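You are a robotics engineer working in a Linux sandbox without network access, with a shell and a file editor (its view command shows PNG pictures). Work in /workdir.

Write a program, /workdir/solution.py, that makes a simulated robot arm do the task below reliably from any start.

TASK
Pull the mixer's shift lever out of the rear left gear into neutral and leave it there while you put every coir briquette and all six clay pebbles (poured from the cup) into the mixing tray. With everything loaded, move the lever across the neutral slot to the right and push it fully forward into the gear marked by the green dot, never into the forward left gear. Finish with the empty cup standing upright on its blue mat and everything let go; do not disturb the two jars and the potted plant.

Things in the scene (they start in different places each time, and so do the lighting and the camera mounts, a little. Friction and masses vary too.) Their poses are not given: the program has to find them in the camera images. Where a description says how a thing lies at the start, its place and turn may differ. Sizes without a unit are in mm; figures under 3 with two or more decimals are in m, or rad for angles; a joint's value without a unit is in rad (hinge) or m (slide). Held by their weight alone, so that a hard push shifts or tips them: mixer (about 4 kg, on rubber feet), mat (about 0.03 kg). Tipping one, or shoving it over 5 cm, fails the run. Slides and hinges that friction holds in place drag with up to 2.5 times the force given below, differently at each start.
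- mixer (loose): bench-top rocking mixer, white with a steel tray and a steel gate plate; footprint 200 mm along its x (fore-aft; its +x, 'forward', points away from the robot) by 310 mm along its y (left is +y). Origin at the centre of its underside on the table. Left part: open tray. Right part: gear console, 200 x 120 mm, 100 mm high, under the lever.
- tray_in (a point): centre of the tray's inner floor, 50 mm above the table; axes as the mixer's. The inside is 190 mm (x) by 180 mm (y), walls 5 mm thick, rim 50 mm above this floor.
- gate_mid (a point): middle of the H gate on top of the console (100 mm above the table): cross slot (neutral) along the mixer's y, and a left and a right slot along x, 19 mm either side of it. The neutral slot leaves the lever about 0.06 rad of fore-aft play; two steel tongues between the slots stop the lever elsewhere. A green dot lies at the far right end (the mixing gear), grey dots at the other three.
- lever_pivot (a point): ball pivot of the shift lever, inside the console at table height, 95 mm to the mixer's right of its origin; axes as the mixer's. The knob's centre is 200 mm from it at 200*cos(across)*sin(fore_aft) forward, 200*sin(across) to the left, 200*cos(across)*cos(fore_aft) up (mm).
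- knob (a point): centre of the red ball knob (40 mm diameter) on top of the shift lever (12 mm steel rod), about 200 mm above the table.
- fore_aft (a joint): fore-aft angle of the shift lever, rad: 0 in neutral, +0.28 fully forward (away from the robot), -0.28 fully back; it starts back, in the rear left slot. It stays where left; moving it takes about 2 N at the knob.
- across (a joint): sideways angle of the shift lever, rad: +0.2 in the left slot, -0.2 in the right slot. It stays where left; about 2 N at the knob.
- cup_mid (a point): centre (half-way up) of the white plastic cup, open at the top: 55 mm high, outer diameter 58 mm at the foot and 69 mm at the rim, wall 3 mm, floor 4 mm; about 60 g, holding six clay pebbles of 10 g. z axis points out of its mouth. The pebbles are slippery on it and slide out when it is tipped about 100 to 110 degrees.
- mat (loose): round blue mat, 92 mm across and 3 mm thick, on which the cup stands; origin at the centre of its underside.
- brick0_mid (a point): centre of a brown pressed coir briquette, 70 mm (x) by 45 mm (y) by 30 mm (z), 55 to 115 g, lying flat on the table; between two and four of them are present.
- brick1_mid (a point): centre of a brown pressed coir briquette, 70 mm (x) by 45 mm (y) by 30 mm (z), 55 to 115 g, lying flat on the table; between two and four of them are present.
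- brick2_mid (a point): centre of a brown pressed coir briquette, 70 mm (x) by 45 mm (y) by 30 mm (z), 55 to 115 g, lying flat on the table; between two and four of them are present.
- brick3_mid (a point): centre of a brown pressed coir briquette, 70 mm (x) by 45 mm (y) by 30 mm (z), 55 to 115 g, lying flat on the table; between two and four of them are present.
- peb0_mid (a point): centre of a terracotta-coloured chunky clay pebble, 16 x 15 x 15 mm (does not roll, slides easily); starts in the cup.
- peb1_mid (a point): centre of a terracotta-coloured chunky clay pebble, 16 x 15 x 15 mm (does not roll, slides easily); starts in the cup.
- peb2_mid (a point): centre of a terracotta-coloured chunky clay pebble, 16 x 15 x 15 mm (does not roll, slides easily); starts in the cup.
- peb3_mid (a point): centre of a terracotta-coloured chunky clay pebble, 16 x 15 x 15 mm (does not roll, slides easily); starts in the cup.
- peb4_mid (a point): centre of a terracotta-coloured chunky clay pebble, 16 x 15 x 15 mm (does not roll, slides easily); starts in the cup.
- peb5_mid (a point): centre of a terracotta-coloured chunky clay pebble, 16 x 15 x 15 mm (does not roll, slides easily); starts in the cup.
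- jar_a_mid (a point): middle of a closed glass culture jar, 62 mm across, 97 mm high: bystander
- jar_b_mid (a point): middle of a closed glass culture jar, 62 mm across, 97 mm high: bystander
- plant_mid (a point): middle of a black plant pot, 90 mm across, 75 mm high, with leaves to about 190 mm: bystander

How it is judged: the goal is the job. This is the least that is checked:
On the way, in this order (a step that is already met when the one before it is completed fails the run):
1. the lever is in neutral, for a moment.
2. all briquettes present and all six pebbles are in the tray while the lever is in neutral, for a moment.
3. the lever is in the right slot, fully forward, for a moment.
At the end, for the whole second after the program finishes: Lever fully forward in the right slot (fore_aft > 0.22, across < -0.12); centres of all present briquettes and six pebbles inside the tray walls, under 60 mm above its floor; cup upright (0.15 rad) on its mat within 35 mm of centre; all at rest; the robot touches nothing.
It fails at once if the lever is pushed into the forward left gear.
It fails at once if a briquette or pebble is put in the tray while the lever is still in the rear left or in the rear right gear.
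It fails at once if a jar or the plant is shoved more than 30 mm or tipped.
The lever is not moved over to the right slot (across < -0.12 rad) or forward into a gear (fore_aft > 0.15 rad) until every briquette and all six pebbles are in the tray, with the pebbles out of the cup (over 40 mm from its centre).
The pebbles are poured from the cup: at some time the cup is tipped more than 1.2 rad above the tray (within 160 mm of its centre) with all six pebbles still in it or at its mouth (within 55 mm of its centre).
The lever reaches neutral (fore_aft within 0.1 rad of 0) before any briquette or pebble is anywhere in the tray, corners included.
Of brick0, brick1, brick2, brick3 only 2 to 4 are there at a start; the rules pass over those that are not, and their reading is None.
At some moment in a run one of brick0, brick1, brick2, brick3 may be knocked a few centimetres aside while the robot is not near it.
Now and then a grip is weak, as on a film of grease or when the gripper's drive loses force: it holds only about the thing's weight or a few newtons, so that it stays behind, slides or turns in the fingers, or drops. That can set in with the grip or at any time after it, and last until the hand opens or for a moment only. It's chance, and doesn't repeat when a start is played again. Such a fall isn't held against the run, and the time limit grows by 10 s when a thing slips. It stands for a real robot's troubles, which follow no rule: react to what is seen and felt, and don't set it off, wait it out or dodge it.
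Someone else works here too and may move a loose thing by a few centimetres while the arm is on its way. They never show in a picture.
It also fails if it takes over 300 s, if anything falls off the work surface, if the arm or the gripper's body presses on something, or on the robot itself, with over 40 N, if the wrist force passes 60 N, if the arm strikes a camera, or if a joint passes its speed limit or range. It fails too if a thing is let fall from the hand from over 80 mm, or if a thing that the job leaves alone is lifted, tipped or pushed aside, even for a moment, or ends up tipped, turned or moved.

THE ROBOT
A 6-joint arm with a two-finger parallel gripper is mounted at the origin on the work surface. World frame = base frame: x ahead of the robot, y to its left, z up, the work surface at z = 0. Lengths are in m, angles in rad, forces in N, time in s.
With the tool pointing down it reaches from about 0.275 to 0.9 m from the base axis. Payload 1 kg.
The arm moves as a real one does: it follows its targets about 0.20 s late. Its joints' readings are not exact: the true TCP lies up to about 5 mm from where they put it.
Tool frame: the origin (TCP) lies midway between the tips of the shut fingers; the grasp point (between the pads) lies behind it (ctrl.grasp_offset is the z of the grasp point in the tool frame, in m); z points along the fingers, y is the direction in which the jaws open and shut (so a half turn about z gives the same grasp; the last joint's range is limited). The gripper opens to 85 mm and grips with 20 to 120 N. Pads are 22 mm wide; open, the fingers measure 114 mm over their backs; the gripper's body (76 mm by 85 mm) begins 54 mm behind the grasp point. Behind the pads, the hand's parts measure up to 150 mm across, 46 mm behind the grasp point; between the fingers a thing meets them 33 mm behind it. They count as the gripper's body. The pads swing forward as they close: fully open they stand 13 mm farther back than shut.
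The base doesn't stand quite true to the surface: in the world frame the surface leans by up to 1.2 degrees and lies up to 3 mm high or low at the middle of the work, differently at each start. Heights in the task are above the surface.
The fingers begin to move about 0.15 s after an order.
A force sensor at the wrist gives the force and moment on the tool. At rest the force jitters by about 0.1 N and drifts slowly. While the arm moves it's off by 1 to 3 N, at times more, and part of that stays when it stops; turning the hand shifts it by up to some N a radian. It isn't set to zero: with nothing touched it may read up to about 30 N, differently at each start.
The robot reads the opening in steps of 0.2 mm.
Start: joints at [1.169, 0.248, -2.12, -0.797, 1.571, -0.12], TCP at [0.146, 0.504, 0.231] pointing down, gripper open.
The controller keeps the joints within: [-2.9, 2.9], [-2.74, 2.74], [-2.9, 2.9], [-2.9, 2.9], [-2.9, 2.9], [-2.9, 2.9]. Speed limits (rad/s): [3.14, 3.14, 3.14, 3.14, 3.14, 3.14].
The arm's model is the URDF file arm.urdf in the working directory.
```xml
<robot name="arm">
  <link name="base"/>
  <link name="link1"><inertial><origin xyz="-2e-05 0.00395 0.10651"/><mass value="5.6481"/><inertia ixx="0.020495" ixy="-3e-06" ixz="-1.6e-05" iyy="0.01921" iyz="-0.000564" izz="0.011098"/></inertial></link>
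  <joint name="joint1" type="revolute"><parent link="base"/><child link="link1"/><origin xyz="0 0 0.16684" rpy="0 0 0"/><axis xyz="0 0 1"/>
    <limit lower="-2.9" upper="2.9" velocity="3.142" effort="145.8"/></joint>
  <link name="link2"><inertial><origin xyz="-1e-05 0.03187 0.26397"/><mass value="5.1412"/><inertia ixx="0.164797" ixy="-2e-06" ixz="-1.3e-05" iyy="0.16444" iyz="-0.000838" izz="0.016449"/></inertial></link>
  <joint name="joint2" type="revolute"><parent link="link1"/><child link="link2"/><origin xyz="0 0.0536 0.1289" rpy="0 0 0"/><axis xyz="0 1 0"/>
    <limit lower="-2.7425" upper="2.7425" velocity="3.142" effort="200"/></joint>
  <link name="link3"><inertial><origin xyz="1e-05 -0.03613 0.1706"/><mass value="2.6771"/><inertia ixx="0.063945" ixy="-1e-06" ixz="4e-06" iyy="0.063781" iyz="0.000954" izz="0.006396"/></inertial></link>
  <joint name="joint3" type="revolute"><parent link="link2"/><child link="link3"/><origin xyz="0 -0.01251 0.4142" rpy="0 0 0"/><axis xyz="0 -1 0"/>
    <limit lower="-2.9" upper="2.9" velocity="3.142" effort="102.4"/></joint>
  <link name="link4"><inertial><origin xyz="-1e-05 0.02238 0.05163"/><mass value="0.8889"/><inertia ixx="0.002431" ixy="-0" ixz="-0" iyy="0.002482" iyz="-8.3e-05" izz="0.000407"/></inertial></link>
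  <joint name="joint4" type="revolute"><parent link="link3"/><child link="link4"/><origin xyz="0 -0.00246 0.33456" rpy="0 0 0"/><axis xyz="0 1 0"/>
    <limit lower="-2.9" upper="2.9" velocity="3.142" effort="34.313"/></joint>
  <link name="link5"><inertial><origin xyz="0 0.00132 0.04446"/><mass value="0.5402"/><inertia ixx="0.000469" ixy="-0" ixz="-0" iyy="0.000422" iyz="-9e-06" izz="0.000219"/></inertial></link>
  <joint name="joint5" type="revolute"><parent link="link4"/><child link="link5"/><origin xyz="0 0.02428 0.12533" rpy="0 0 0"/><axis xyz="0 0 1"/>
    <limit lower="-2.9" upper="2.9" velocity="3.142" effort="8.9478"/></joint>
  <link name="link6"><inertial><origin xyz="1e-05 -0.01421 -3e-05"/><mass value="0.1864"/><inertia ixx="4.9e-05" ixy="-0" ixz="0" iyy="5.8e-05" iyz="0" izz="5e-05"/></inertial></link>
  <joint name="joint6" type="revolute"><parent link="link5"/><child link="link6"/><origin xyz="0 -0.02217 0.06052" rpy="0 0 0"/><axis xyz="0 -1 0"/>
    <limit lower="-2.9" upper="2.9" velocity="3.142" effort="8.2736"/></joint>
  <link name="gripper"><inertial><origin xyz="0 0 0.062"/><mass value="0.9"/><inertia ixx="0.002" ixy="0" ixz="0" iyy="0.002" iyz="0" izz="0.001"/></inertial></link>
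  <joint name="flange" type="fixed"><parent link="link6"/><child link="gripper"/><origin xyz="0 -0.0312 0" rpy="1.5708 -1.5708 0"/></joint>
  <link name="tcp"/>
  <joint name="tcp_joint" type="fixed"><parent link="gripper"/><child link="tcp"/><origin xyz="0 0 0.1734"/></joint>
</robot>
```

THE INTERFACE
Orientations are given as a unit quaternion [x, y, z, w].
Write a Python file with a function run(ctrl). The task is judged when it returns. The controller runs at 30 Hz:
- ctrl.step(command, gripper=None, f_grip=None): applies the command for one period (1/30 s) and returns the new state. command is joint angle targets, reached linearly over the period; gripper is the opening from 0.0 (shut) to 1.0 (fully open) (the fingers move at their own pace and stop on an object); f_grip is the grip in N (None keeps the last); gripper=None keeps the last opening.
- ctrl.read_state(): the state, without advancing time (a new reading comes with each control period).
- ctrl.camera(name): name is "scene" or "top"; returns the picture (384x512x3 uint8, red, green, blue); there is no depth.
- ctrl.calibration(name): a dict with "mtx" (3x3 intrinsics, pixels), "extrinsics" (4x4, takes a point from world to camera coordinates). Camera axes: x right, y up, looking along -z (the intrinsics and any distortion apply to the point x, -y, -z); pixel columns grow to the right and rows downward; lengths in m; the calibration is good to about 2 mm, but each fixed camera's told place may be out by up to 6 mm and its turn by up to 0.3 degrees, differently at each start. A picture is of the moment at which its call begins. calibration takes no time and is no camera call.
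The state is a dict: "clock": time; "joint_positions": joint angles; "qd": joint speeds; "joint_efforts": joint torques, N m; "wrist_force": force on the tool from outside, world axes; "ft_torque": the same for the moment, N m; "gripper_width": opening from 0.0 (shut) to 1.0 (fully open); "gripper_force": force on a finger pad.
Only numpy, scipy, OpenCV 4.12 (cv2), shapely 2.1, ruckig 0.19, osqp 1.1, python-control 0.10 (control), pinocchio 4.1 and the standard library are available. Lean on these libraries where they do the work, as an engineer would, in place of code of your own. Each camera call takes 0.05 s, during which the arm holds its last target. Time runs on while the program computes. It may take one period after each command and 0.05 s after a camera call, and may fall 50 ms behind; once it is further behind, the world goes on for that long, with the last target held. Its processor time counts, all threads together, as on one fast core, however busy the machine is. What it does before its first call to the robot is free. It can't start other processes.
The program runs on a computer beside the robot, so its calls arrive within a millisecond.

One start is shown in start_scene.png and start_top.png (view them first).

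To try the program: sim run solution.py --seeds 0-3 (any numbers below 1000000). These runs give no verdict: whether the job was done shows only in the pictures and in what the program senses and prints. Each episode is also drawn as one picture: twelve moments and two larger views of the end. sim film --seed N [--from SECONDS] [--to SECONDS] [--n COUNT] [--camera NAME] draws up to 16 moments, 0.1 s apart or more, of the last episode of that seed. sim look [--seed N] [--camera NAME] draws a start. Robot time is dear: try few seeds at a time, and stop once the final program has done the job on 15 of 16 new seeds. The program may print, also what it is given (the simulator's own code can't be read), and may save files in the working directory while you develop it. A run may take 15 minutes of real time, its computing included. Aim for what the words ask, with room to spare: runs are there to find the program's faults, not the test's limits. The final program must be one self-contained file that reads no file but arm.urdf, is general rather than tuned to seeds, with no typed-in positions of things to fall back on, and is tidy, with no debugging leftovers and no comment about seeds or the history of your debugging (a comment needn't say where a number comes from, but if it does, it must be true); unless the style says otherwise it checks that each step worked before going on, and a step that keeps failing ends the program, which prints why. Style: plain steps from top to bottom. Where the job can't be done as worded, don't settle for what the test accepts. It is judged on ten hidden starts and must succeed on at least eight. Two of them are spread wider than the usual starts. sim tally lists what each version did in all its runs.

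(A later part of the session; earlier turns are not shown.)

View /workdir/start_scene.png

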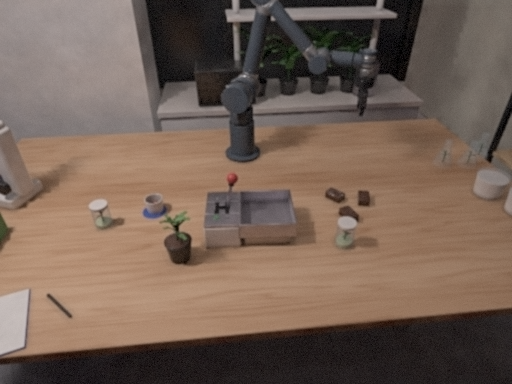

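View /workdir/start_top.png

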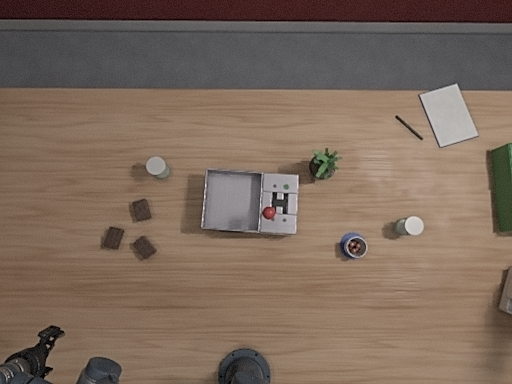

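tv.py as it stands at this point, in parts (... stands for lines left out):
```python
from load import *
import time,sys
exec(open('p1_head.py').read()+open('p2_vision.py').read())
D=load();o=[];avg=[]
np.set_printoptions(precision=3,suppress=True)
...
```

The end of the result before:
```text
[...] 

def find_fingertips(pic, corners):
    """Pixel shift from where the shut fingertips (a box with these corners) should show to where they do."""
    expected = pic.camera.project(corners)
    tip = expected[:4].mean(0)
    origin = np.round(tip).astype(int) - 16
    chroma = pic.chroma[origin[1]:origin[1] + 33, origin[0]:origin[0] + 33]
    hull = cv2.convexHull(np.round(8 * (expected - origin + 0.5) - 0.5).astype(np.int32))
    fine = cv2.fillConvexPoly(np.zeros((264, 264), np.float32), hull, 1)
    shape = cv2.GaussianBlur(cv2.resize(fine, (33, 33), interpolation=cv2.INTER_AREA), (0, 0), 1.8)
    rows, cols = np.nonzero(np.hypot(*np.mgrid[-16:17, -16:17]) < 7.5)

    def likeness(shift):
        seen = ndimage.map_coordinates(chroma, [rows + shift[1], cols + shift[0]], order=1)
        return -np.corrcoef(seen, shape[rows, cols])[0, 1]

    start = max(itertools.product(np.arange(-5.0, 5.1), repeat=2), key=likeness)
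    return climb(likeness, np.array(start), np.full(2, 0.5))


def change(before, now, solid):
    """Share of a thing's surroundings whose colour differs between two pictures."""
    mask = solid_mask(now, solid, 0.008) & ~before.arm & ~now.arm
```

```bash
cd /workdir; python - <<'E'
def edit(f,*pairs):
    s=open(f).read()
    for a,b in pairs:
        assert a in s,(f,a)
        s=s.replace(a,b)
    open(f,'w').write(s)
edit('p1_head.py',("""Above it are, in order: the cameras,
the model of the scene, the arm, the clearance checks, and the steps of the job.""","""Above it are, in order: finding things in
the pictures, the arm, the model of the scene, getting about, and the steps of the job."""),
("-0.114])   #","-0.114])    #"),("(0.045, 0.030, 0.070)]","(0.045, 0.030, 0.070)]    # length, width, height"))
edit('p2_vision.py',('''    def ray(self, pixel):
        d = self.view[:3, :3].T @ np.linalg.solve(self.mtx, [*pixel, 1.0])
        return d / np.linalg.norm(d)

''',''),("EDGE_NORMALS = np","# Points along the mixer's four top edges (far, near, left, right), and the outward direction at each\nEDGE_NORMALS = np"),
('"""How strongly the reddest spot inside the cup stands out from its white."""','"""Redness of the reddest spot inside the cup."""'))
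edit('p3_arm.py',("        self.pose = hand_pose((0, 1), 0, bearing(self.frame(self.q).translation))\n        self.pose = self.measured_pose()\n","        self.pose = self.measured_pose()\n"),
("yaw = self.pose[3] + wrap(bearing(frame.rotation[:2, 1]) + np.pi / 2 - self.pose[3])","yaw = wrist_yaw(frame.translation, bearing(frame.rotation[:2, 1]) + np.pi / 2)"),
("CREEP = 0.022 ","CREEP = 0.022 "),("\n\ndef hand_pose(","NEAR_TABLE = slice(13, None)             # of the arm's balls, those that can come near the things\n\n\ndef hand_pose("),
("""        links = [(2, [0, 0.035, 0], [0, 0.035, 0.414], 10, 0.062), (3,""","""        links = [(2, [0, 0.035, 0], [0, 0.035, 0.414], 10, 0.062),
                 (3,"""))
edit('p4_scene.py',("link_balls(q)[13:]","link_balls(q)[NEAR_TABLE]"),("balls[13:]","balls[NEAR_TABLE]"),
("    others = [solid for solid in solids if solid.xy.any()]\n","    others = [solid for solid in solids if solid is not ROBOT_BASE]\n"),
("        base = Solid(np.zeros(2), 0.36, radius=0.09)\n",""),("self.knob, base,","self.knob, ROBOT_BASE,"),
("class Scene:","ROBOT_BASE = Solid(np.zeros(2), 0.36, radius=0.09)\n\n\nclass Scene:"),
("            return scene.look()\n","            scene.look()\n            return\n"),
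("""        self.mixer = self.lever = self.cup = self.mat = None
""","""        self.top = self.front = None             # the pictures of the last look
        self.off_table = None                    # where the top one shows the arm, the mixer or a bystander
        self.mixer = self.lever = self.load = self.cup = self.mat = None
        self.mixer_seen = self.cup_seen = self.cup_full = False
"""),("        self.dropped = False\n","        self.dropped = False                     # the cup has fallen since the last look all round\n"),
("""            if xy is None and self.cup:
                xy = self.cup.xy
            self.mat = self.mat if xy is None else Solid(xy, MAT_TOP, radius=MAT_RADIUS)
        for solid, margin in ((self.cup, 0.004), (self.mat, 0.008)):
            if solid:
                hidden |= solid_mask(pic, solid, margin)
""","""            self.mat = Solid(self.cup.xy if xy is None else xy, MAT_TOP, radius=MAT_RADIUS)   # no blue: under the cup
        hidden |= solid_mask(pic, self.cup, 0.004) | solid_mask(pic, self.mat, 0.008)
"""),("for solid in (self.cup, *self.bricks) if solid is not None and solid is not but]","for solid in (self.cup, *self.bricks) if solid is not but]"),
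("""        for solid in self.bystanders[:3]:
            hidden |= solid_mask(pic, solid, 0.004)
        self.off""","""        for solid in self.bystanders[:3]:        # the jars and the pot; things show through the leaves
            hidden |= solid_mask(pic, solid, 0.004)
        self.off"""),
('"""Take the hand near the thing (or a given place), where the arm hides neither it nor the mixer, and look."""','"""Look, with the hand near the thing (or a given place) but the arm hiding neither it nor the mixer."""'))
edit('p5_job.py',("returns their tip and its pixel, or None.","returns their tip and the pixel at which it shows."),(", diff_step=1e-3",""),
("    touches, sightings = [], []\n    touches.append(feel_table(arm, scene, scene.free_spot([2.0, 0.5], 0.10)))     # as far ahead as there is room\n","    far_ahead = scene.free_spot([2.0, 0.5], 0.10)\n    touches, sightings = [feel_table(arm, scene, far_ahead)], []\n"),
("CUP_GRIP_HEIGHT = MAT_TOP + CUP_HEIGHT - 0.017","BELOW_RIM = 0.017                        # the cup is gripped this far below its rim\nCUP_GRIP_HEIGHT = MAT_TOP + CUP_HEIGHT - BELOW_RIM"),("start[2] + 0.017","start[2] + BELOW_RIM"),("cup.top - 0.017","cup.top - BELOW_RIM"),
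('print("the cup has been moved")','print("the cup has been moved")'),('print("the fingers missed the cup", arm.width)','print("the fingers missed the cup")'),
("""    return in_hand(Solid(np.zeros(2), MAT_TOP + CUP_HEIGHT, radius=CUP_RIM), hand_pose((0, 0), CUP_GRIP_HEIGHT, 0, lean))""","""    cup = Solid(np.zeros(2), MAT_TOP + CUP_HEIGHT, radius=CUP_RIM)
    return in_hand(cup, hand_pose(cup.xy, CUP_GRIP_HEIGHT, 0.0, lean))"""),
("""        room = room_along(arm, [pose, raised(pose, OVER_RIM)], hand_balls(opening), solids, best[0])
        if lengthwise and best[0] > 0.004:
            break
""","""        room = room_along(arm, [pose, raised(pose, OVER_RIM)], hand_balls(opening), solids, best[0])
"""),("""        size = 2 * brick.half[1 - lengthwise]
""","""        if lengthwise and best[0] > 0.004:
            break
        size = 2 * brick.half[1 - lengthwise]
"""),
("""            if np.linalg.norm(brick.xy - wanted.xy) < 0.08""","""            if np.linalg.norm(brick.xy - wanted.xy) < 0.08"""),
('''        print("done")''','''        print("done: loaded, and the lever is at fore_aft %.2f, across %.2f" % tuple(scene.lever))'''),
('"""Take the knob loosely between the pads and push it straight to the goal angles."""','"""Take the knob loosely between the pads and push it straight to the goal angles.\n\n    The push ends early if the lever is blocked or the mixer is moved.\n    """'),
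("def shift_to_neutral(arm, scene):\n",'def shift_to_neutral(arm, scene):\n    """Along the slot the lever is in, until it is seen in the middle."""\n'))
s=open('p3_arm.py').read().replace("limits\n\nNEAR","limits\nNEAR");open('p3_arm.py','w').write(s)
E
cat >> build.sh <<'E'
grep -v DBG full.py > solution.py
E
sh build.sh; awk 'length>120{print FILENAME":"FNR": "length}' solution.py; python -m pyflakes solution.py 2>&1 | head; wc -l solution.py; sed -n '528,$p' solution.py | head -480
```

```bash
cd /workdir; sed -n '1008,$p' solution.py
```

```text
1464 solution.py
PERIOD = 1 / 30
FULL_OPEN = 0.085
GRASP_OFFSET = 0.0187                    # the grasp point lies this far behind the TCP
JOINT_RANGE = np.array([2.8, 2.6, 2.78, 2.8, 2.8, 2.8])
FAST, CAREFUL = (0.50, 1.6), (0.30, 1.2)  # top speeds: m/s of the hand, rad/s of any joint
CREEP = 0.022                            # m/s at which a contact stays well under the force limits
NEAR_TABLE = slice(13, None)             # of the arm's balls, those that can come near the things


def hand_pose(xy, z, yaw, lean=0.0):
    return np.array([xy[0], xy[1], z, yaw, lean])


def raised(pose, z):
    return hand_pose(pose, z, *pose[3:])


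def wrist_yaw(xy, yaw, period=2 * np.pi):
    """The yaw, give or take the period, that turns the last joint least."""
    return bearing(xy) + wrap(yaw - bearing(xy), period)


def hand_axes(poses):
    """The tool's axes at a pose, or at each of several."""
    return Rotation.from_euler("ZY", np.pi + poses[..., 3:] * [1, -1]).as_matrix()


def between(start, goal):
    """Poses along a straight move, close enough together for clearance checks."""
    span = max(np.linalg.norm(goal[:3] - start[:3]) / 0.025, np.abs(goal[3:] - start[3:]).max() / 0.12)
    return np.linspace(start, goal, int(span) + 2)


def hand_balls(opening):
    """Balls (x, y, z, radius) that outline the hand, from the grasp point in the tool's axes."""
    pad = opening / 2
    tip = GRASP_OFFSET - 0.013 * (opening / FULL_OPEN) ** 2.4
    knuckle = 0.058 + 0.017 * opening / FULL_OPEN
    finger = np.array([[0.007, pad + 0.004, tip - 0.004], [0.007, pad + 0.010, tip - 0.036],
                       [0.015, pad + 0.026, tip - 0.052], [0.015, knuckle - 0.004, tip - 0.088]])
    finger = np.vstack([np.linspace(a, b, 4) for a, b in zip(finger, finger[1:])])
    fingers = np.vstack([finger * [x, y, 1] for x in (1, -1) for y in (1, -1)])
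    body = np.vstack([at_height(circle(1, 16) * [0.035, 0.040], z) for z in (-0.058, -0.08)])
    stem = [[0, 0, z, 0.043] for z in np.arange(-0.10, -0.24, -0.026)]
    return np.vstack([at_height(np.vstack([fingers, body]), 0.004), stem])


def carried(balls, poses):
    """The hand's balls at each of the poses."""
    poses = np.atleast_2d(poses)
    points = poses[:, None, :3] + balls[:, :3] @ hand_axes(poses).transpose(0, 2, 1)
    return np.concatenate([points, np.broadcast_to(balls[:, 3:], points.shape[:2] + (1,))], -1)


def in_hand(solid, grasp):
    """Balls that outline a thing held with this grasp, in the hand's axes."""
    corners = np.array([[1, 1], [1, 0], [1, -1], [0, -1], [-1, -1], [-1, 0], [-1, 1], [0, 1]])
    xy = solid.place(circle(solid.radius, 12) if solid.radius else corners * solid.half)
    points = np.vstack([at_height(xy, z) for z in (max(solid.bottom, 0), solid.top)])
    return at_height((points - grasp[:3]) @ hand_axes(grasp), 0.0)


def clearance(balls, solids):
    balls = balls.reshape(-1, 4)
    return min((solid.gap(balls[:, :3]) - balls[:, 3]).min() for solid in solids)


class Arm:
    def __init__(self, ctrl):
        self.ctrl = ctrl
        self.model = pin.buildModelFromUrdf("arm.urdf")
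        self.data = self.model.createData()
        self.tcp = self.model.getFrameId("tcp")
        self.table = pin.SE3.Identity()          # the table's frame in the base frame
        self.opening = FULL_OPEN                 # as ordered, or as found on gripping
        self.touched = None                      # where the last creep met something
        self.state = ctrl.read_state()
        self.q = np.array(self.state["joint_positions"])
        self.pose = self.measured_pose()

    def frame(self, q):
        """The hand's frame at the grasp point."""
        pin.framesForwardKinematics(self.model, self.data, q)
        return self.table.actInv(self.data.oMf[self.tcp]) * pin.SE3(np.eye(3), np.array([0, 0, -GRASP_OFFSET]))

    def measured_frame(self):
        return self.frame(np.array(self.state["joint_positions"]))

    def measured_pose(self):
        frame = self.measured_frame()
        yaw = wrist_yaw(frame.translation, bearing(frame.rotation[:2, 1]) + np.pi / 2)
        lean = np.arctan2(-frame.rotation[:2, 2] @ heading(yaw), -frame.rotation[2, 2])
        return np.array([*frame.translation, yaw, lean])

    @property
    def width(self):
        return self.state["gripper_width"] * FULL_OPEN

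    @property
    def force(self):
        return np.array(self.state["wrist_force"])

    def solve(self, pose, q=None):
        """Joint angles for the pose, elbow up; None if it is out of reach."""
        if q is None:
            q = np.array([bearing(pose) - 0.12, 0.3, -2.0, -0.73, np.pi / 2, bearing(pose) - pose[3]])
        axes = hand_axes(pose)
        goal = self.table * pin.SE3(axes, pose[:3] + GRASP_OFFSET * axes[:, 2])
        for _ in range(30):
            pin.framesForwardKinematics(self.model, self.data, q)
            error = pin.log6(self.data.oMf[self.tcp].actInv(goal)).vector
            if np.abs(error).max() < 2e-5:
                return q if np.all(np.abs(q) < JOINT_RANGE) and q[2] < -0.3 and q[4] > 0.1 else None
            jacobian = pin.computeFrameJacobian(self.model, self.data, q, self.tcp)
            move = np.linalg.solve(jacobian.T @ jacobian + 1e-6 * np.eye(6), jacobian.T @ error)
            q = q + move / max(1.0, np.abs(move).max() / 0.4)
        return None

    def trace(self, poses, q=None):
        """Joint angles along the poses; None if one is out of reach."""
        path = []
        for pose in poses:
            q = self.solve(pose, q)
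            if q is None:
                return None
            path.append(q)
        return np.array(path)

    def link_balls(self, q):
        """Balls that outline the upper arm, the forearm and the wrist."""
        pin.forwardKinematics(self.model, self.data, q)
        links = [(2, [0, 0.035, 0], [0, 0.035, 0.414], 10, 0.062),
                 (3, [0, -0.04, 0], [0, -0.036, 0.335], 9, 0.052),
                 (4, [0, 0.024, 0], [0, 0.024, 0.186], 6, 0.046)]
        balls = []
        for joint, start, end, count, radius in links:
            place = self.table.actInv(self.data.oMi[joint])
            balls.append(at_height(np.linspace(start, end, count) @ place.rotation.T + place.translation, radius))
        return np.vstack(balls)

    def balls(self, pose, q):
        """Balls that cover the arm, the hand and whatever it may hold."""
        return np.vstack([self.link_balls(q), carried(hand_balls(self.opening), pose)[0], [*pose[:3], 0.042]])

    def step(self, pose):
        q = self.solve(pose, self.q)
        if q is None or np.abs(q - self.q).max() > 2.6 * PERIOD:
            raise Stop("a move left the arm's reach")
        self.pose, self.q = np.array(pose), q
        self.state = self.ctrl.step(q)

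    def wait(self, seconds):
        for _ in range(round(seconds / PERIOD)):
            self.state = self.ctrl.step(self.q)

    def settle(self):
        for _ in range(20):
            self.wait(PERIOD)
            if np.abs(self.state["qd"]).max() < 0.012:
                break

    def move(self, goal, speed=FAST):
        """Straight move from rest to rest."""
        start = self.pose
        joints = self.trace(between(start, goal), self.q)
        if joints is None:
            raise Stop("a move left the arm's reach")
        sweep = np.abs(np.diff(joints, axis=0)).max() * (len(joints) - 1)
        rate = 1 / max(np.linalg.norm(goal[:3] - start[:3]) / speed[0], sweep / speed[1], 0.01)
        request, profile = ruckig.InputParameter(1), ruckig.Trajectory(1)
        request.target_position = [1.0]
        request.max_velocity, request.max_acceleration, request.max_jerk = [rate], [3.5 * rate], [30 * rate]
        ruckig.Ruckig(1).calculate(request, profile)
        for t in np.linspace(0, profile.duration, int(profile.duration / PERIOD) + 2)[1:]:
            self.step(start + (goal - start) * profile.at_time(t)[0][0])

    def creep(self, goal, limit=4.5, speed=CREEP, zero=None):
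        """Slow straight move that stops where it meets `limit` newtons; True if it did."""
        if zero is None:
            self.settle()
            zero = self.force
        start, distance = self.pose, np.linalg.norm(goal[:3] - self.pose[:3])
        back, lag = (start[:3] - goal[:3]) / distance, [goal] * 8
        for pose in [*np.linspace(start, goal, int(distance / speed / PERIOD) + 2)[1:], *lag]:
            self.step(pose)
            if max((self.force - zero) @ back, 0.6 * np.linalg.norm(self.force - zero)) > limit:
                self.touched = self.measured_pose()[:3]
                self.step(np.array([*(self.touched + 0.0007 * back), *pose[3:]]))
                self.wait(0.15)
                return True
        return False

    def fingers(self, opening, grip=None, wait=True):
        """Order an opening and wait until the fingers stop."""
        self.opening = opening
        self.state = self.ctrl.step(self.q, gripper=opening / FULL_OPEN, f_grip=grip)
        if wait:
            self.wait(0.25)
            for _ in range(15):
                before = self.width
                self.wait(0.1)
                if abs(self.width - before) < 0.0005:
                    break

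    def grip(self, size, force):
        """Shut the fingers; True if they stop on something of about this size."""
        self.fingers(0.0, force)
        self.opening = self.width
        return abs(self.width - size) < 0.007


# ---------------------------------------------------------------------------------- the scene

ROBOT_BASE = Solid(np.zeros(2), 0.36, radius=0.09)


class Scene:
    """What the cameras last showed."""

    def __init__(self, ctrl, arm):
        self.ctrl, self.arm = ctrl, arm
        self.cameras = {name: Camera(ctrl.calibration(name)) for name in ("top", "scene")}
        self.top = self.front = None             # the pictures of the last look
        self.off_table = None                    # where the top one shows the arm, the mixer or a bystander
        self.mixer = self.lever = self.load = self.cup = self.mat = None
        self.mixer_seen = self.cup_seen = self.cup_full = False
        self.bystanders, self.bricks, self.pebbles = [], [], []
        self.dropped = False                     # the cup has fallen since the last look all round

    def picture(self, name, frames=3):
        self.arm.settle()
        rgb = np.mean([self.ctrl.camera(name) for _ in range(frames)], 0)
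        return Picture(self.cameras[name], rgb, self.arm.balls(self.arm.pose, self.arm.q))

    def look(self):
        self.front = self.picture("scene", 2)
        self.top = self.picture("top")
        self.find_things()

    def find_things(self):
        """Find everything in the last top picture; what the arm hides is taken to be where it was."""
        pic = self.top

        def in_view(solid):
            return solid is None or pic.shows(rim_points(solid, 0.005)) > 0.95

        mixer = (self.mixer and follow_mixer(pic, self.mixer)) or find_mixer(pic)
        lever = find_lever(pic, mixer) if mixer else None
        self.mixer_seen = lever is not None
        if self.mixer_seen:
            self.mixer, self.lever, self.load = mixer, lever, find_load(pic, mixer)
        elif self.mixer is None:
            raise Stop("I can't find the mixer and its lever")
        hidden = pic.arm | solid_mask(pic, self.mixer, 0.004) | solid_mask(pic, self.knob, 0.008)
        for solid in self.bystanders[:3]:        # the jars and the pot; things show through the leaves
            hidden |= solid_mask(pic, solid, 0.004)
        self.off_table = hidden.copy()

        cup = find_cup(pic, hidden)
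        self.cup_seen = cup is not None and in_view(cup)
        if self.cup_seen:
            self.cup, self.cup_full = cup, pebble_tint(pic, cup) > 0.14
        elif self.cup is None:
            raise Stop("I can't find the cup")
        if in_view(self.mat):
            xy = find_mat(pic, hidden)
            self.mat = Solid(self.cup.xy if xy is None else xy, MAT_TOP, radius=MAT_RADIUS)   # no blue: under the cup
        hidden |= solid_mask(pic, self.cup, 0.004) | solid_mask(pic, self.mat, 0.008)

        if not self.bystanders:
            self.bystanders = find_jars(pic, hidden) + find_plant(pic, hidden)
            for solid in self.bystanders[:3]:
                hidden |= solid_mask(pic, solid, 0.004)

        def updated(known, found):
            unseen = [old for old in known if not in_view(old)]
            return unseen + [new for new in found if all(old.gap_in_plan(new.xy) > 0.005 for old in unseen)]

        self.bricks = updated(self.bricks, find_bricks(pic, hidden))
        for brick in self.bricks:
            hidden |= solid_mask(pic, brick, 0.006)
        self.pebbles = updated(self.pebbles, find_pebbles(pic, hidden))

    def look_at_mat(self):
        """A quick look from above that brings the mat's place up to date, if the arm doesn't hide it."""
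        pic = self.picture("top", 2)
        xy = find_mat(pic, pic.arm | solid_mask(pic, self.mixer, 0.004))
        if xy is not None and pic.shows(rim_points(self.mat, 0.03)) > 0.95:
            self.mat.xy = xy

    def has_moved(self, solid):
        """Whether the front camera shows a thing elsewhere than at the last look."""
        share = change(self.front, self.picture("scene", 2), solid)
        return share > 0.05

    def mixer_has_moved(self):
        """A quick look from above that brings the mixer's place up to date."""
        mixer = follow_mixer(self.picture("top", 2), self.mixer)
        if mixer is None or np.linalg.norm(mixer.xy - self.mixer.xy) < 0.005:
            return False
        print("the mixer has been moved")
        self.mixer = mixer
        return True

    @property
    def knob(self):
        centre = knob_place(self.mixer, *self.lever)
        return Solid(centre[:2], centre[2] + KNOB_RADIUS, radius=KNOB_RADIUS, bottom=centre[2] - KNOB_RADIUS)

    @property
    def console(self):
        return Solid(self.mixer.place(PIVOT), MIXER_TOP, (0.1, 0.065), self.mixer.yaw)

    def obstacles(self, but=None):
        """Everything on the table, but for the thing in hand."""
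        def part(x, y, half_x, half_y, top):
            return Solid(self.mixer.place([x, y]), top, (half_x, half_y), self.mixer.yaw)

        mixer = [self.console, part(*TRAY_MID, 0.1, 0.095, TRAY_FLOOR),
                 part(0, 0.1525, 0.1, 0.0025, MIXER_TOP), part(0.0975, 0.06, 0.0025, 0.095, MIXER_TOP),
                 part(-0.0975, 0.06, 0.0025, 0.095, MIXER_TOP)]
        rod = Solid((self.mixer.place(PIVOT) + 3 * self.knob.xy) / 4, self.knob.bottom, radius=0.022)
        loose = [solid for solid in (self.cup, *self.bricks) if solid is not but]
        return [*mixer, rod, self.knob, ROBOT_BASE, *self.bystanders, *loose]

    def free_spot(self, wish, room):
        """The place on the bare table nearest to the wished one that has this much room round it."""
        xy = PLAN_XY[::5, ::5].reshape(-1, 2)
        gap = np.min([solid.gap_in_plan(xy) for solid in (*self.obstacles(), self.mat)], 0)
        reach = np.linalg.norm(xy, axis=1)
        xy = xy[(gap > room) & (reach > 0.42) & (reach < 0.76) & (np.abs(xy[:, 1]) < 0.6)]
        for spot in sorted(xy, key=lambda spot: np.linalg.norm(spot - wish)):
            pose = hand_pose(spot, 0.0, bearing(spot))
            if room_along(self.arm, [pose, raised(pose, 0.17)], hand_balls(0.0), self.obstacles(), 0.03) >= 0.03:
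                return spot
        raise Stop("there is no free place on the table")


def rim_points(solid, margin):
    """Points on and round the top of a solid."""
    grid = np.array(list(itertools.product((-1, -0.5, 0, 0.5, 1), repeat=2))) * solid.half
    xy = np.unique(grid, axis=0)[:, None] + np.vstack([circle(solid.radius + margin, 8), [0, 0]])
    return at_height(solid.place(xy.reshape(-1, 2)), solid.top)


# ---------------------------------------------------------------------------------- getting about

def room_along(arm, waypoints, balls, solids, needed=-np.inf):
    """Least clearance of the hand and the arm on the way through the waypoints."""
    poses = np.vstack([between(a, b) for a, b in zip(waypoints, waypoints[1:])])
    room = clearance(carried(balls, poses), solids)
    if room < needed:
        return room
    joints = arm.trace(poses)
    if joints is None:
        return -np.inf
    links = np.array([arm.link_balls(q)[NEAR_TABLE] for q in joints[::2]])
    others = [solid for solid in solids if solid is not ROBOT_BASE]
    return min(room, clearance(links, others) - 0.01, (links[..., 2] - links[..., 3]).min() - 0.02)


def plan_route(arm, scene, goal, held=None, load=np.empty((0, 4))):
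    """Waypoints to the goal: up, across (perhaps round the mixer's near side) and down.

    A thing in hand is carried low, and not over anything that it would upset if it fell.
    """
    start, solids = arm.pose, scene.obstacles(but=held)
    balls = np.vstack([hand_balls(arm.opening), load])
    delicate = [solid for solid in (*scene.bystanders, scene.cup, scene.console) if solid is not held]
    heights = [0.0, 0.17, 0.21, 0.28, 0.34]
    vias = [scene.mixer.place(xy) for xy in itertools.product((-0.135, -0.19), (-0.24, -0.1, 0.0, 0.06))]
    vias += [scene.mixer.place([0.0, 0.24]), 0.42 * heading(bearing(start + goal))]
    routes = [[start, goal]]
    for height in heights:
        first, last = (raised(pose, max(pose[2], height)) for pose in (start, goal))
        routes.append([start, first, last, goal])
        for xy, yaw_of in itertools.product(vias, (first, last)):
            via = hand_pose(xy, first[2], *yaw_of[3:])
            low = raised(via, start[2])
            routes += [[start, first, via, last, goal], [start, low, raised(via, last[2]), last, goal]]

    def cost(route):
        legs = np.diff(route, axis=0)
        lengths = np.linalg.norm(legs[:, :3], axis=1)
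        total = lengths.sum() + 0.15 * np.count_nonzero(lengths)
        if held:
            total += 8 * lengths @ (np.array(route)[1:, 2] + np.array(route)[:-1, 2]) / 2
            under = np.linspace(np.array(route)[:-1, :2], np.array(route)[1:, :2], 12)[1:-1]
            total += 2.0 * any(solid.gap_in_plan(under).min() < 0.025 for solid in delicate)
        return total

    ends = min(clearance(carried(balls, pose), solids) for pose in (start, goal))
    for needed in (min(0.022, ends - 0.001), min(0.008, ends - 0.003)):
        for route in sorted(routes, key=cost):
            if room_along(arm, route, balls, solids, needed) >= needed:
                return [b for a, b in zip(route, route[1:]) if not np.allclose(a, b)]
    raise Stop("I can't find a clear way for the hand")


def go(arm, scene, goal):
    for pose in plan_route(arm, scene, goal):
        arm.move(pose)


def carry(arm, scene, goal, held, load, speed):
    """Take the thing in hand to the goal; False as soon as the fingers have lost it."""
    for pose in plan_route(arm, scene, goal, held, load):
        if not holding(arm):
            break
        arm.move(pose, speed)
    return holding(arm)


def holding(arm):
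    return arm.width > 0.65 * arm.opening


def look_from_beside(arm, scene, thing=None, near=None):
    """Look, with the hand near the thing (or a given place) but the arm hiding neither it nor the mixer."""
    camera, solids = scene.cameras["top"], scene.obstacles()
    wanted = np.vstack([rim_points(scene.mixer, 0.02)] + ([rim_points(thing, 0.03)] if thing else []))
    cols, rows = np.clip(camera.project(wanted), 0, [511, 383]).astype(int).T
    if near is None:
        near = thing.xy if thing else arm.pose[:2]
    spots = [r * heading(a) for r in (0.42, 0.5, 0.58, 0.66) for a in np.arange(-1.44, 1.45, 0.12)]
    for xy in sorted(spots, key=lambda xy: np.linalg.norm(xy - near)):
        pose = hand_pose(xy, 0.17, bearing(xy))
        q = arm.solve(pose)
        if q is None:
            continue
        balls = arm.balls(pose, q)
        if not camera.cover((384, 512), balls)[rows, cols].any() and clearance(balls[NEAR_TABLE], solids) > 0.035:
            go(arm, scene, pose)
            scene.look()
            return
    raise Stop("I can't find a place from which the arm hides nothing")


def look_from_other_side(arm, scene, thing=None):
    look_from_beside(arm, scene, thing, near=[0.2, -0.45 * np.sign(arm.pose[1])])


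def look_at_mixer(arm, scene):
    for look in (look_from_beside, look_from_other_side, look_from_other_side):
        look(arm, scene)
        if scene.mixer_seen:
            return
    raise Stop("I can't see the mixer and its lever any more")


# ---------------------------------------------------------------------------------- the survey

def feel_table(arm, scene, xy):
    """Touch the table with shut fingers; returns the point touched."""
    above = hand_pose(xy, 0.14, bearing(xy))
    go(arm, scene, above)
    arm.move(raised(above, GRASP_OFFSET + 0.022))
    if not arm.creep(raised(above, GRASP_OFFSET - 0.025)):
        raise Stop("the fingers didn't meet the table")
    point = arm.touched - [0, 0, GRASP_OFFSET]
    arm.move(above)
    return point


def sight_fingertips(arm, scene, side):
    """Show the shut fingers to the top camera; returns their tip and the pixel at which it shows."""
    for x in (0.24, 0.18):
        xy = scene.free_spot([x, side * 0.36], 0.09)
        go(arm, scene, hand_pose(xy, 0.14, bearing(xy) + side * 1.3, 0.9))
        pic, frame = scene.picture("top"), arm.measured_frame()
        box = np.array([[x, y, z] for z in (-0.003, -0.045) for x in (-0.011, 0.011) for y in (-0.0075, 0.0075)])
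        corners = (box + [0, 0, GRASP_OFFSET]) @ frame.rotation.T + frame.translation
        shift, likeness = find_fingertips(pic, corners)
        if likeness > 0.8:
            tip = corners[:4].mean(0)
            return tip, pic.camera.project(tip) + shift
    raise Stop("the top camera can't make out the fingertips")


def survey(arm, scene):
```

```text
    """Measure how the table lies and how the top camera really sits, both as the arm finds them."""
    arm.fingers(0.0, 20, wait=False)
    far_ahead = scene.free_spot([2.0, 0.5], 0.10)
    touches, sightings = [feel_table(arm, scene, far_ahead)], []
    for side in (1, -1):
        touches.append(feel_table(arm, scene, scene.free_spot([0.24, side * 0.36], 0.10)))
        sightings.append(sight_fingertips(arm, scene, side))

    touches = np.array(touches)
    slope_x, slope_y, height = np.linalg.solve(at_height(touches[:, :2], 1.0), touches[:, 2])
    if np.hypot(slope_x, slope_y) > 0.045:
        raise Stop("the three touches don't fit a nearly level table")
    table = pin.SE3(pin.exp3(np.array([slope_y, -slope_x, 0.0])), np.array([0.0, 0.0, height]))

    camera = scene.cameras["top"]
    told = camera.view
    tips, pixels = (np.array(column) for column in zip(*sightings))

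    def misfit(error):
        """Pixel errors, and the camera's shift and turn, each in units of its likely size."""
        camera.view = pin.SE3(pin.exp3(0.002 * error[3:]), 0.003 * error[:3]).homogeneous @ told
        return np.concatenate([(camera.project(tips) - pixels).ravel() / 0.4, error])

    misfit(least_squares(misfit, np.zeros(6)).x)
    for each in scene.cameras.values():
        each.view = each.view @ table.homogeneous
    arm.table = table
    arm.pose = arm.measured_pose()
    arm.fingers(FULL_OPEN, wait=False)
    scene.bystanders, scene.bricks = [], []
    scene.find_things()


# ---------------------------------------------------------------------------------- the lever

LEVER_FORCE = 9.0                        # N; more than the lever drags, less than tips the mixer


def push_lever(arm, scene, goal, to_stop):
    """Take the knob loosely between the pads and push it straight to the goal angles.

    The push ends early if the lever is blocked or the mixer is moved.
    """
    start, end = knob_place(scene.mixer, *scene.lever), knob_place(scene.mixer, *goal)
    way = (end - start) / np.linalg.norm(end - start)
    yaw = wrist_yaw(start, bearing(way) + np.pi / 2, np.pi)
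    at_knob = hand_pose(start, start[2], yaw)
    arm.fingers(FULL_OPEN, 20, wait=False)
    go(arm, scene, raised(at_knob, 0.30))
    if scene.has_moved(scene.knob):
        return
    arm.move(raised(at_knob, start[2] + 0.032))
    if not arm.creep(at_knob, speed=0.03):
        slack = 0.002
        arm.fingers(2 * (KNOB_RADIUS + slack))
        zero = arm.force
        for beyond, speed in ((-0.022, 0.025), (-0.006, 0.02), (0.004 if to_stop else 0.0, 0.006)):
            pose = np.array([*(end + (slack + beyond) * way), yaw, 0.0])
            if (pose - arm.pose)[:3] @ way < 0.001:
                continue
            if scene.mixer_has_moved() or arm.creep(pose, LEVER_FORCE, speed, zero):
                break
        arm.fingers(2 * KNOB_RADIUS + 0.018)
    arm.move(raised(arm.pose, 0.28))


def shift_to_neutral(arm, scene):
    """Along the slot the lever is in, until it is seen in the middle."""
    for _ in range(5):
        look_at_mixer(arm, scene)
        fore_aft, across = scene.lever
        if abs(fore_aft) < 0.035:
            return
        push_lever(arm, scene, (0.0, across), to_stop=False)
    raise Stop("the lever won't go into neutral")


def shift_to_mixing_gear(arm, scene):
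    """Across the neutral slot, and forward only once the lever is seen in line with the right slot."""
    for _ in range(4):
        if scene.lever[0] < 0.1:
            if abs(scene.lever[0]) > 0.04:
                shift_to_neutral(arm, scene)
            push_lever(arm, scene, (0.0, -GEAR_ACROSS), to_stop=True)
            look_at_mixer(arm, scene)
        if scene.lever[1] < -0.155:
            push_lever(arm, scene, (GEAR_FORE, -0.195), to_stop=True)
            look_at_mixer(arm, scene)
            if scene.lever[0] > GEAR_FORE - 0.02:
                return
    raise Stop("the lever won't go into the mixing gear")


# ---------------------------------------------------------------------------------- the briquettes

HOVER = 0.11                             # height of the grasp point over a thing on the table
OVER_RIM = 0.165                         # the same, with a briquette clear of the tray's rim
BRICK_CELLS = 0.070 * 0.045 / CELL ** 2
SLOTS = [TRAY_MID + xy for xy in ((0.035, 0.046), (-0.035, 0.046), (0.035, -0.036), (-0.035, -0.036))]


def plan_brick_grasp(arm, scene, brick):
    """The plainest grasp with room to spare: (room, pose, opening, size between the pads)."""
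    solids, best = scene.obstacles(but=brick), (-np.inf, None, None, None)
    for lengthwise, lean, shift, spare in itertools.product(
            (0, 1), (0, 0.3, -0.3, 0.55, -0.55), (0, 0.012, -0.012), (0.034, 0.016)):
        if lengthwise and best[0] > 0.004:
            break
        size = 2 * brick.half[1 - lengthwise]
        yaw = brick.yaw + lengthwise * np.pi / 2
        xy = brick.xy + shift * heading(yaw)
        pose = hand_pose(xy, max(0.026, brick.top - 0.012), wrist_yaw(xy, yaw, np.pi), lean)
        opening = min(size + spare, FULL_OPEN)
        room = room_along(arm, [pose, raised(pose, OVER_RIM)], hand_balls(opening), solids, best[0])
        if room > best[0] + 0.002:
            best = (room, pose, opening, size)
        if room > 0.010:
            break
    return best


def plan_brick_place(arm, scene, brick, grasp):
    """The pose that sets the briquette on a free place in the tray, or None if the hand doesn't fit."""
    grid = [TRAY_MID + xy for xy in itertools.product(np.arange(-0.035, 0.036, 0.0175), (0.046, 0.005, -0.036))]
    shift = (grasp[:2] - brick.xy) @ heading(grasp[3])

    def taken(slot):
        return np.count_nonzero(np.all(np.abs(scene.load - slot) < [0.034, 0.036], axis=1)) // 40

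    balls = hand_balls(arm.width + 0.009)
    slots = sorted(SLOTS + grid, key=taken)
    for slot in [s for s in slots if taken(s) <= taken(slots[0]) + 1]:
        middle = scene.mixer.place(slot)
        yaws = [wrist_yaw(middle, scene.mixer.yaw + side * np.pi / 2) for side in (1, -1)]
        for yaw in sorted(yaws, key=lambda yaw: abs(yaw - grasp[3])):
            pose = hand_pose(middle + shift * heading(yaw), TRAY_FLOOR + grasp[2], yaw, grasp[4])
            if room_along(arm, [pose, raised(pose, OVER_RIM)], balls, scene.obstacles(but=brick)) > 0.003:
                return pose
    return None


def take_brick(arm, scene, brick):
    """Grip the briquette and lift it; returns the grasp, or None if it has to be looked for again."""
    room, grasp, opening, size = plan_brick_grasp(arm, scene, brick)
    if room < 0.002:
        raise Stop("there is no room for the hand round a briquette")
    arm.fingers(opening, wait=False)
    go(arm, scene, raised(grasp, max(HOVER, brick.top + 0.08)))
    if scene.has_moved(brick):
        print("the briquette has been moved")
        return None
    arm.move(raised(grasp, brick.top + 0.022), CAREFUL)
    if arm.creep(grasp, speed=0.026) or not arm.grip(size, 50):
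        print("the fingers missed the briquette")
        arm.fingers(opening)
        arm.move(raised(grasp, OVER_RIM))
        return None
    arm.move(raised(grasp, grasp[2] + 0.06), CAREFUL)
    return grasp


def put_brick(arm, scene, brick, grasp):
    """Set the briquette down in the tray, or in the open if the hand doesn't fit there as it holds it."""
    load = in_hand(brick, grasp)
    for tries_left in (2, 1, 0):
        place = plan_brick_place(arm, scene, brick, grasp) if tries_left and arm.width < 0.06 else None
        if place is None:
            place = hand_pose(scene.free_spot(brick.xy, 0.10), *grasp[2:])
        if not carry(arm, scene, raised(place, OVER_RIM), brick, load, FAST):
            print("the briquette slipped out of the fingers")
            arm.fingers(FULL_OPEN)
            return
        arm.move(raised(place, place[2] + 0.057), CAREFUL)
        if not scene.mixer_has_moved():
            arm.creep(raised(place, place[2] - 0.005), speed=0.027)
            if arm.pose[2] < place[2] + 0.042:
                arm.fingers(min(arm.opening + 0.009, FULL_OPEN))
                arm.move(raised(place, OVER_RIM))
                scene.bricks = [other for other in scene.bricks if other is not brick]
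                return
            print("the briquette met something on the way down")
        arm.move(raised(place, OVER_RIM))
        scene.mixer_has_moved()
    raise Stop("I can't set the briquette down")


def load_bricks(arm, scene, count):
    """Briquettes with room round them go first; each is looked at again just before it is taken."""
    for _ in range(14):
        if not scene.bricks:
            look_from_beside(arm, scene, scene.cup)
            if not scene.bricks and len(scene.load) < (count - 0.5) * BRICK_CELLS:
                look_from_other_side(arm, scene)
            if not scene.bricks:
                return
        wanted = max(scene.bricks, key=lambda b: min(0.06, *(s.gap_in_plan(b.xy) for s in scene.obstacles(b)))
                     - 0.02 * np.linalg.norm(b.xy - arm.pose[:2]))
        look_from_beside(arm, scene, wanted)
        if abs(scene.lever[0]) > 0.075:
            shift_to_neutral(arm, scene)
        elif scene.bricks:
            brick = min(scene.bricks, key=lambda b: np.linalg.norm(b.xy - wanted.xy))
            if np.linalg.norm(brick.xy - wanted.xy) < 0.08 and scene.top.shows(rim_points(brick, 0.01)) > 0.95:
                grasp = take_brick(arm, scene, brick)
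                if grasp is not None:
                    put_brick(arm, scene, brick, grasp)
    raise Stop("I can't get all the briquettes into the tray")


# ---------------------------------------------------------------------------------- the cup

BELOW_RIM = 0.017                        # the cup is gripped this far below its rim
CUP_GRIP_HEIGHT = MAT_TOP + CUP_HEIGHT - BELOW_RIM
POUR_LEAN = 0.85                         # the hand's lean with the cup upright in it
POUR_TIP = 2.2                           # well past the angle at which the pebbles slide
OVER_CUP = 0.13


def plan_cup_pose(arm, scene, xy, lean):
    """The hand's pose round the rim of the cup standing at xy, with room to spare; or None."""
    solids, best = scene.obstacles(but=scene.cup), (0.002, None)
    for turned in sorted(np.arange(-2.6, 2.61, 0.2), key=lambda a: abs(a + 1.45)):
        pose = hand_pose(xy, CUP_GRIP_HEIGHT, bearing(xy) + turned, lean)
        room = room_along(arm, [pose, raised(pose, OVER_CUP)], hand_balls(FULL_OPEN), solids, best[0])
        if room > best[0] + 0.002:
            best = (room, pose)
        if room > 0.018:
            break
    return best[1]


def plan_pour(arm, scene):
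    """Three poses over the tray: cup upright, about to spill, and tipped right over, away from the lever."""
    middle, best = scene.mixer.place(TRAY_MID), (0.002, None)
    balls = np.vstack([hand_balls(arm.opening), cup_load(POUR_LEAN)])
    yaw = bearing(middle) - np.pi / 2
    for back, first, last in itertools.product((0.022, 0.012, 0.0), (-0.2, 0.1), (0.1, 0.2, 0.0)):
        poses = [hand_pose(middle + shift * heading(yaw), z, yaw + turned, POUR_LEAN - tip)
                 for shift, z, turned, tip in ((-0.025, 0.18, first, 0), (back, 0.155, last, 1.4),
                                               (back, 0.146, last, POUR_TIP))]
        room = room_along(arm, poses, balls, scene.obstacles(but=scene.cup), best[0])
        if room > best[0] + 0.002:
            best = (room, poses)
        if room > 0.012:
            break
    if best[1] is None:
        raise Stop("there is no room to tip the cup over the tray")
    return best[1]


def lean_that_rights_cup(arm, scene):
    """The hand's lean at which the cup is upright, in case it has turned between the pads.

    Its rim shows from above when the hand leans well to one side or the other; if it shows at
    neither, the cup is in line with the hand.
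    """
    start = arm.pose
    for lean in (POUR_LEAN, -POUR_LEAN):
        arm.move(hand_pose(start, start[2], start[3] + 0.3 * (lean < 0), lean), CAREFUL)
        pic = scene.picture("top")
        _, plainness = fit_rim(pic, start[:2], start[2] + BELOW_RIM)
        if plainness > RIM_PLAIN:
            return lean
    arm.move(hand_pose(start, start[2], start[3], 0.0), CAREFUL)
    return 0.0


def take_cup(arm, scene, grasp, unsure=0.0):
    """Grip the cup and lift it a little; it may lie up to `unsure` higher than thought. True if in hand."""
    above = raised(grasp, scene.cup.top + unsure + 0.07)
    arm.fingers(FULL_OPEN, wait=False)
    go(arm, scene, above)
    if scene.has_moved(scene.cup):
        print("the cup has been moved")
        return False
    arm.move(raised(grasp, scene.cup.top + unsure + 0.02), CAREFUL)
    arm.creep(grasp, 3.0)
    if arm.pose[2] > grasp[2] + unsure + 0.005 or not arm.grip(CUP_RIM + CUP_FOOT, 50):
        print("the fingers missed the cup")
        arm.fingers(FULL_OPEN)
        arm.move(above, CAREFUL)
        return False
    arm.move(raised(arm.pose, arm.pose[2] + 0.025), CAREFUL)
    return True


def cup_load(lean):
    """Balls that outline the cup, in the axes of a hand that holds it upright with this lean."""
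    cup = Solid(np.zeros(2), MAT_TOP + CUP_HEIGHT, radius=CUP_RIM)
    return in_hand(cup, hand_pose(cup.xy, CUP_GRIP_HEIGHT, 0.0, lean))


def carry_cup(arm, scene, goal, lean):
    """True if the cup is still in hand at the goal; if it isn't, the hand opens and rises."""
    if holding(arm) and carry(arm, scene, goal, scene.cup, cup_load(lean), CAREFUL):
        return True
    print("the cup slipped out of the fingers")
    scene.dropped = True
    arm.move(raised(arm.pose, arm.pose[2] + 0.07))
    arm.fingers(FULL_OPEN)
    return False


def stand_cup(arm, scene, lean, on_mat=True):
    """Stand the cup on its mat; or in the open, if so told or if the hand doesn't fit there."""
    place = plan_cup_pose(arm, scene, scene.mat.xy, lean) if on_mat else None
    if place is None:
        place = plan_cup_pose(arm, scene, scene.free_spot(scene.mat.xy, 0.14), lean)
    if place is None:
        raise Stop("there is no room to stand the cup down")
    if carry_cup(arm, scene, raised(place, place[2] + 0.04), lean):
        arm.creep(raised(place, place[2] - 0.012), 3.0, 0.02)
        arm.fingers(FULL_OPEN)
        arm.move(raised(place, OVER_CUP), CAREFUL)
        scene.cup = Solid(place[:2], MAT_TOP + CUP_HEIGHT, radius=CUP_RIM)


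def shift_cup(arm, scene, on_mat):
    """Move the cup, in an upright hand, onto its mat or into the open."""
    grasp = plan_cup_pose(arm, scene, scene.cup.xy, 0.0)
    if grasp is None:
        raise Stop("there is no room for the hand round the cup")
    if take_cup(arm, scene, grasp):
        stand_cup(arm, scene, 0.0, on_mat)


def pour_cup(arm, scene, grasp):
    """Take the cup, tip it over the tray and stand it down again; True if it was tipped."""
    if not take_cup(arm, scene, grasp):
        return False
    for _ in range(2):
        upright, brink, tipped = plan_pour(arm, scene)
        if not carry_cup(arm, scene, upright, POUR_LEAN):
            return False
        if not scene.mixer_has_moved():
            break
    arm.move(brink, CAREFUL)
    arm.move(tipped, CAREFUL)
    arm.wait(0.8)
    arm.move(brink)
    arm.move(upright)
    scene.look_at_mat()
    stand_cup(arm, scene, lean_that_rights_cup(arm, scene) if holding(arm) else POUR_LEAN)
    return True


def rescue_cup(arm, scene):
    """Pick up a cup that has fallen over or into the tray, and stand it down."""
    find = find_fallen_cup(scene.top, scene.mixer, scene.off_table)
    if find is None:
        raise Stop("I can't find the cup")
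    cup, mouth = find
    scene.cup = cup
    print("picking up the fallen cup")
    if mouth is None:
        grasps = [(hand_pose(cup.xy, cup.top - BELOW_RIM, bearing(cup.xy) + turned), 0.0)
                  for turned in np.arange(-1.6, 1.6, 0.2)]
    else:
        yaw = wrist_yaw(cup.xy, mouth, np.pi)
        side = np.sign(np.cos(yaw - mouth))
        grasps = [(hand_pose(cup.xy + 0.01 * heading(mouth), cup.bottom + 0.029, yaw, side * lean), side * (lean - 1.5))
                  for lean in (0.7, 0.55, 0.4)]

    def room(option):
        path = [option[0], raised(option[0], cup.top + 0.1)]
        return min(0.012, room_along(arm, path, hand_balls(FULL_OPEN), scene.obstacles(but=cup)))

    grasp, lean = max(grasps, key=room)
    if room((grasp, lean)) < -0.002:
        raise Stop("there is no room for the hand round the fallen cup")
    if take_cup(arm, scene, grasp, unsure=0.03 if cup.bottom > 0 else 0.005):
        arm.move(raised(grasp, cup.top + 0.08), CAREFUL)
        stand_cup(arm, scene, lean)


def rescue_pebble(arm, scene, to_cup):
    """Pick up a spilt pebble and put it back in the cup or, if that has been poured, in the tray."""
    pebble = scene.pebbles[0]
    print("picking up a spilt pebble")
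    solids, opening = scene.obstacles() + scene.pebbles[1:], 0.04

    def room(pose):
        return min(0.012, room_along(arm, [pose, raised(pose, HOVER)], hand_balls(opening), solids))

    grasp = max((hand_pose(pebble.xy, GRASP_OFFSET + 0.003, bearing(pebble.xy) + turned, lean)
                 for lean in (0, 0.4, -0.4) for turned in np.arange(-1.6, 1.6, 0.4)), key=room)
    arm.fingers(opening, wait=False)
    go(arm, scene, raised(grasp, HOVER))
    arm.move(raised(grasp, grasp[2] + 0.022), CAREFUL)
    arm.creep(grasp)
    gripped = arm.grip(PEBBLE, 20)
    arm.move(raised(grasp, HOVER), CAREFUL)
    scene.pebbles = scene.pebbles[1:]
    xy, z = (scene.cup.xy, scene.cup.top + 0.006) if to_cup else (scene.mixer.place(TRAY_MID), 0.104)
    place = hand_pose(xy, z, wrist_yaw(xy, grasp[3], np.pi))
    if gripped and carry(arm, scene, raised(place, z + 0.05), pebble, in_hand(pebble, grasp), FAST):
        arm.move(raised(place, z + 0.02), CAREFUL)
        arm.creep(place)
        arm.fingers(PEBBLE + 0.012)
        arm.move(raised(place, z + 0.06))


def empty_cup(arm, scene):
    """Until the cup stands empty on its mat and no pebble lies about, do what the last look calls for."""
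    poured, marks = False, scene.pebbles     # nothing can have been spilt yet, so these aren't pebbles
    for _ in range(14):
        if not scene.cup_seen:
            look_from_other_side(arm, scene, scene.cup)
        scene.pebbles = [p for p in scene.pebbles if all(mark.gap_in_plan(p.xy) > 0 for mark in marks)]
        if not scene.cup_seen:
            rescue_cup(arm, scene)
        elif scene.pebbles:
            rescue_pebble(arm, scene, to_cup=not poured)
        elif scene.cup_full:
            grasp = plan_cup_pose(arm, scene, scene.cup.xy, POUR_LEAN)
            if grasp is None:
                shift_cup(arm, scene, on_mat=False)
            else:
                poured |= pour_cup(arm, scene, grasp)
        elif np.linalg.norm(scene.cup.xy - scene.mat.xy) > 0.02:
            shift_cup(arm, scene, on_mat=True)
        else:
            return
        look_from_beside(arm, scene, scene.cup)
        if scene.dropped:
            scene.dropped = False
            look_from_other_side(arm, scene, scene.cup)
    raise Stop("I can't get the cup emptied and back on its mat")


# ---------------------------------------------------------------------------------- the job

def check_loaded(arm, scene, count):
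    """Before the lever leaves the left of the neutral slot: nothing may be left outside the tray."""
    if not scene.mixer_seen:
        look_at_mixer(arm, scene)
    if scene.bricks:
        load_bricks(arm, scene, count)
    if not console_is_bare(scene.top, scene.mixer, scene.knob):
        raise Stop("something has fallen on the console instead of into the tray")


def run(ctrl):
    arm = Arm(ctrl)
    scene = Scene(ctrl, arm)
    try:
        scene.look()
        count = len(scene.bricks)
        survey(arm, scene)
        shift_to_neutral(arm, scene)
        load_bricks(arm, scene, count)
        empty_cup(arm, scene)
        check_loaded(arm, scene, count)
        shift_to_mixing_gear(arm, scene)
        print("done: loaded, and the lever is at fore_aft %.2f, across %.2f" % tuple(scene.lever))
    except Stop as reason:
        print("stopped:", reason)
```

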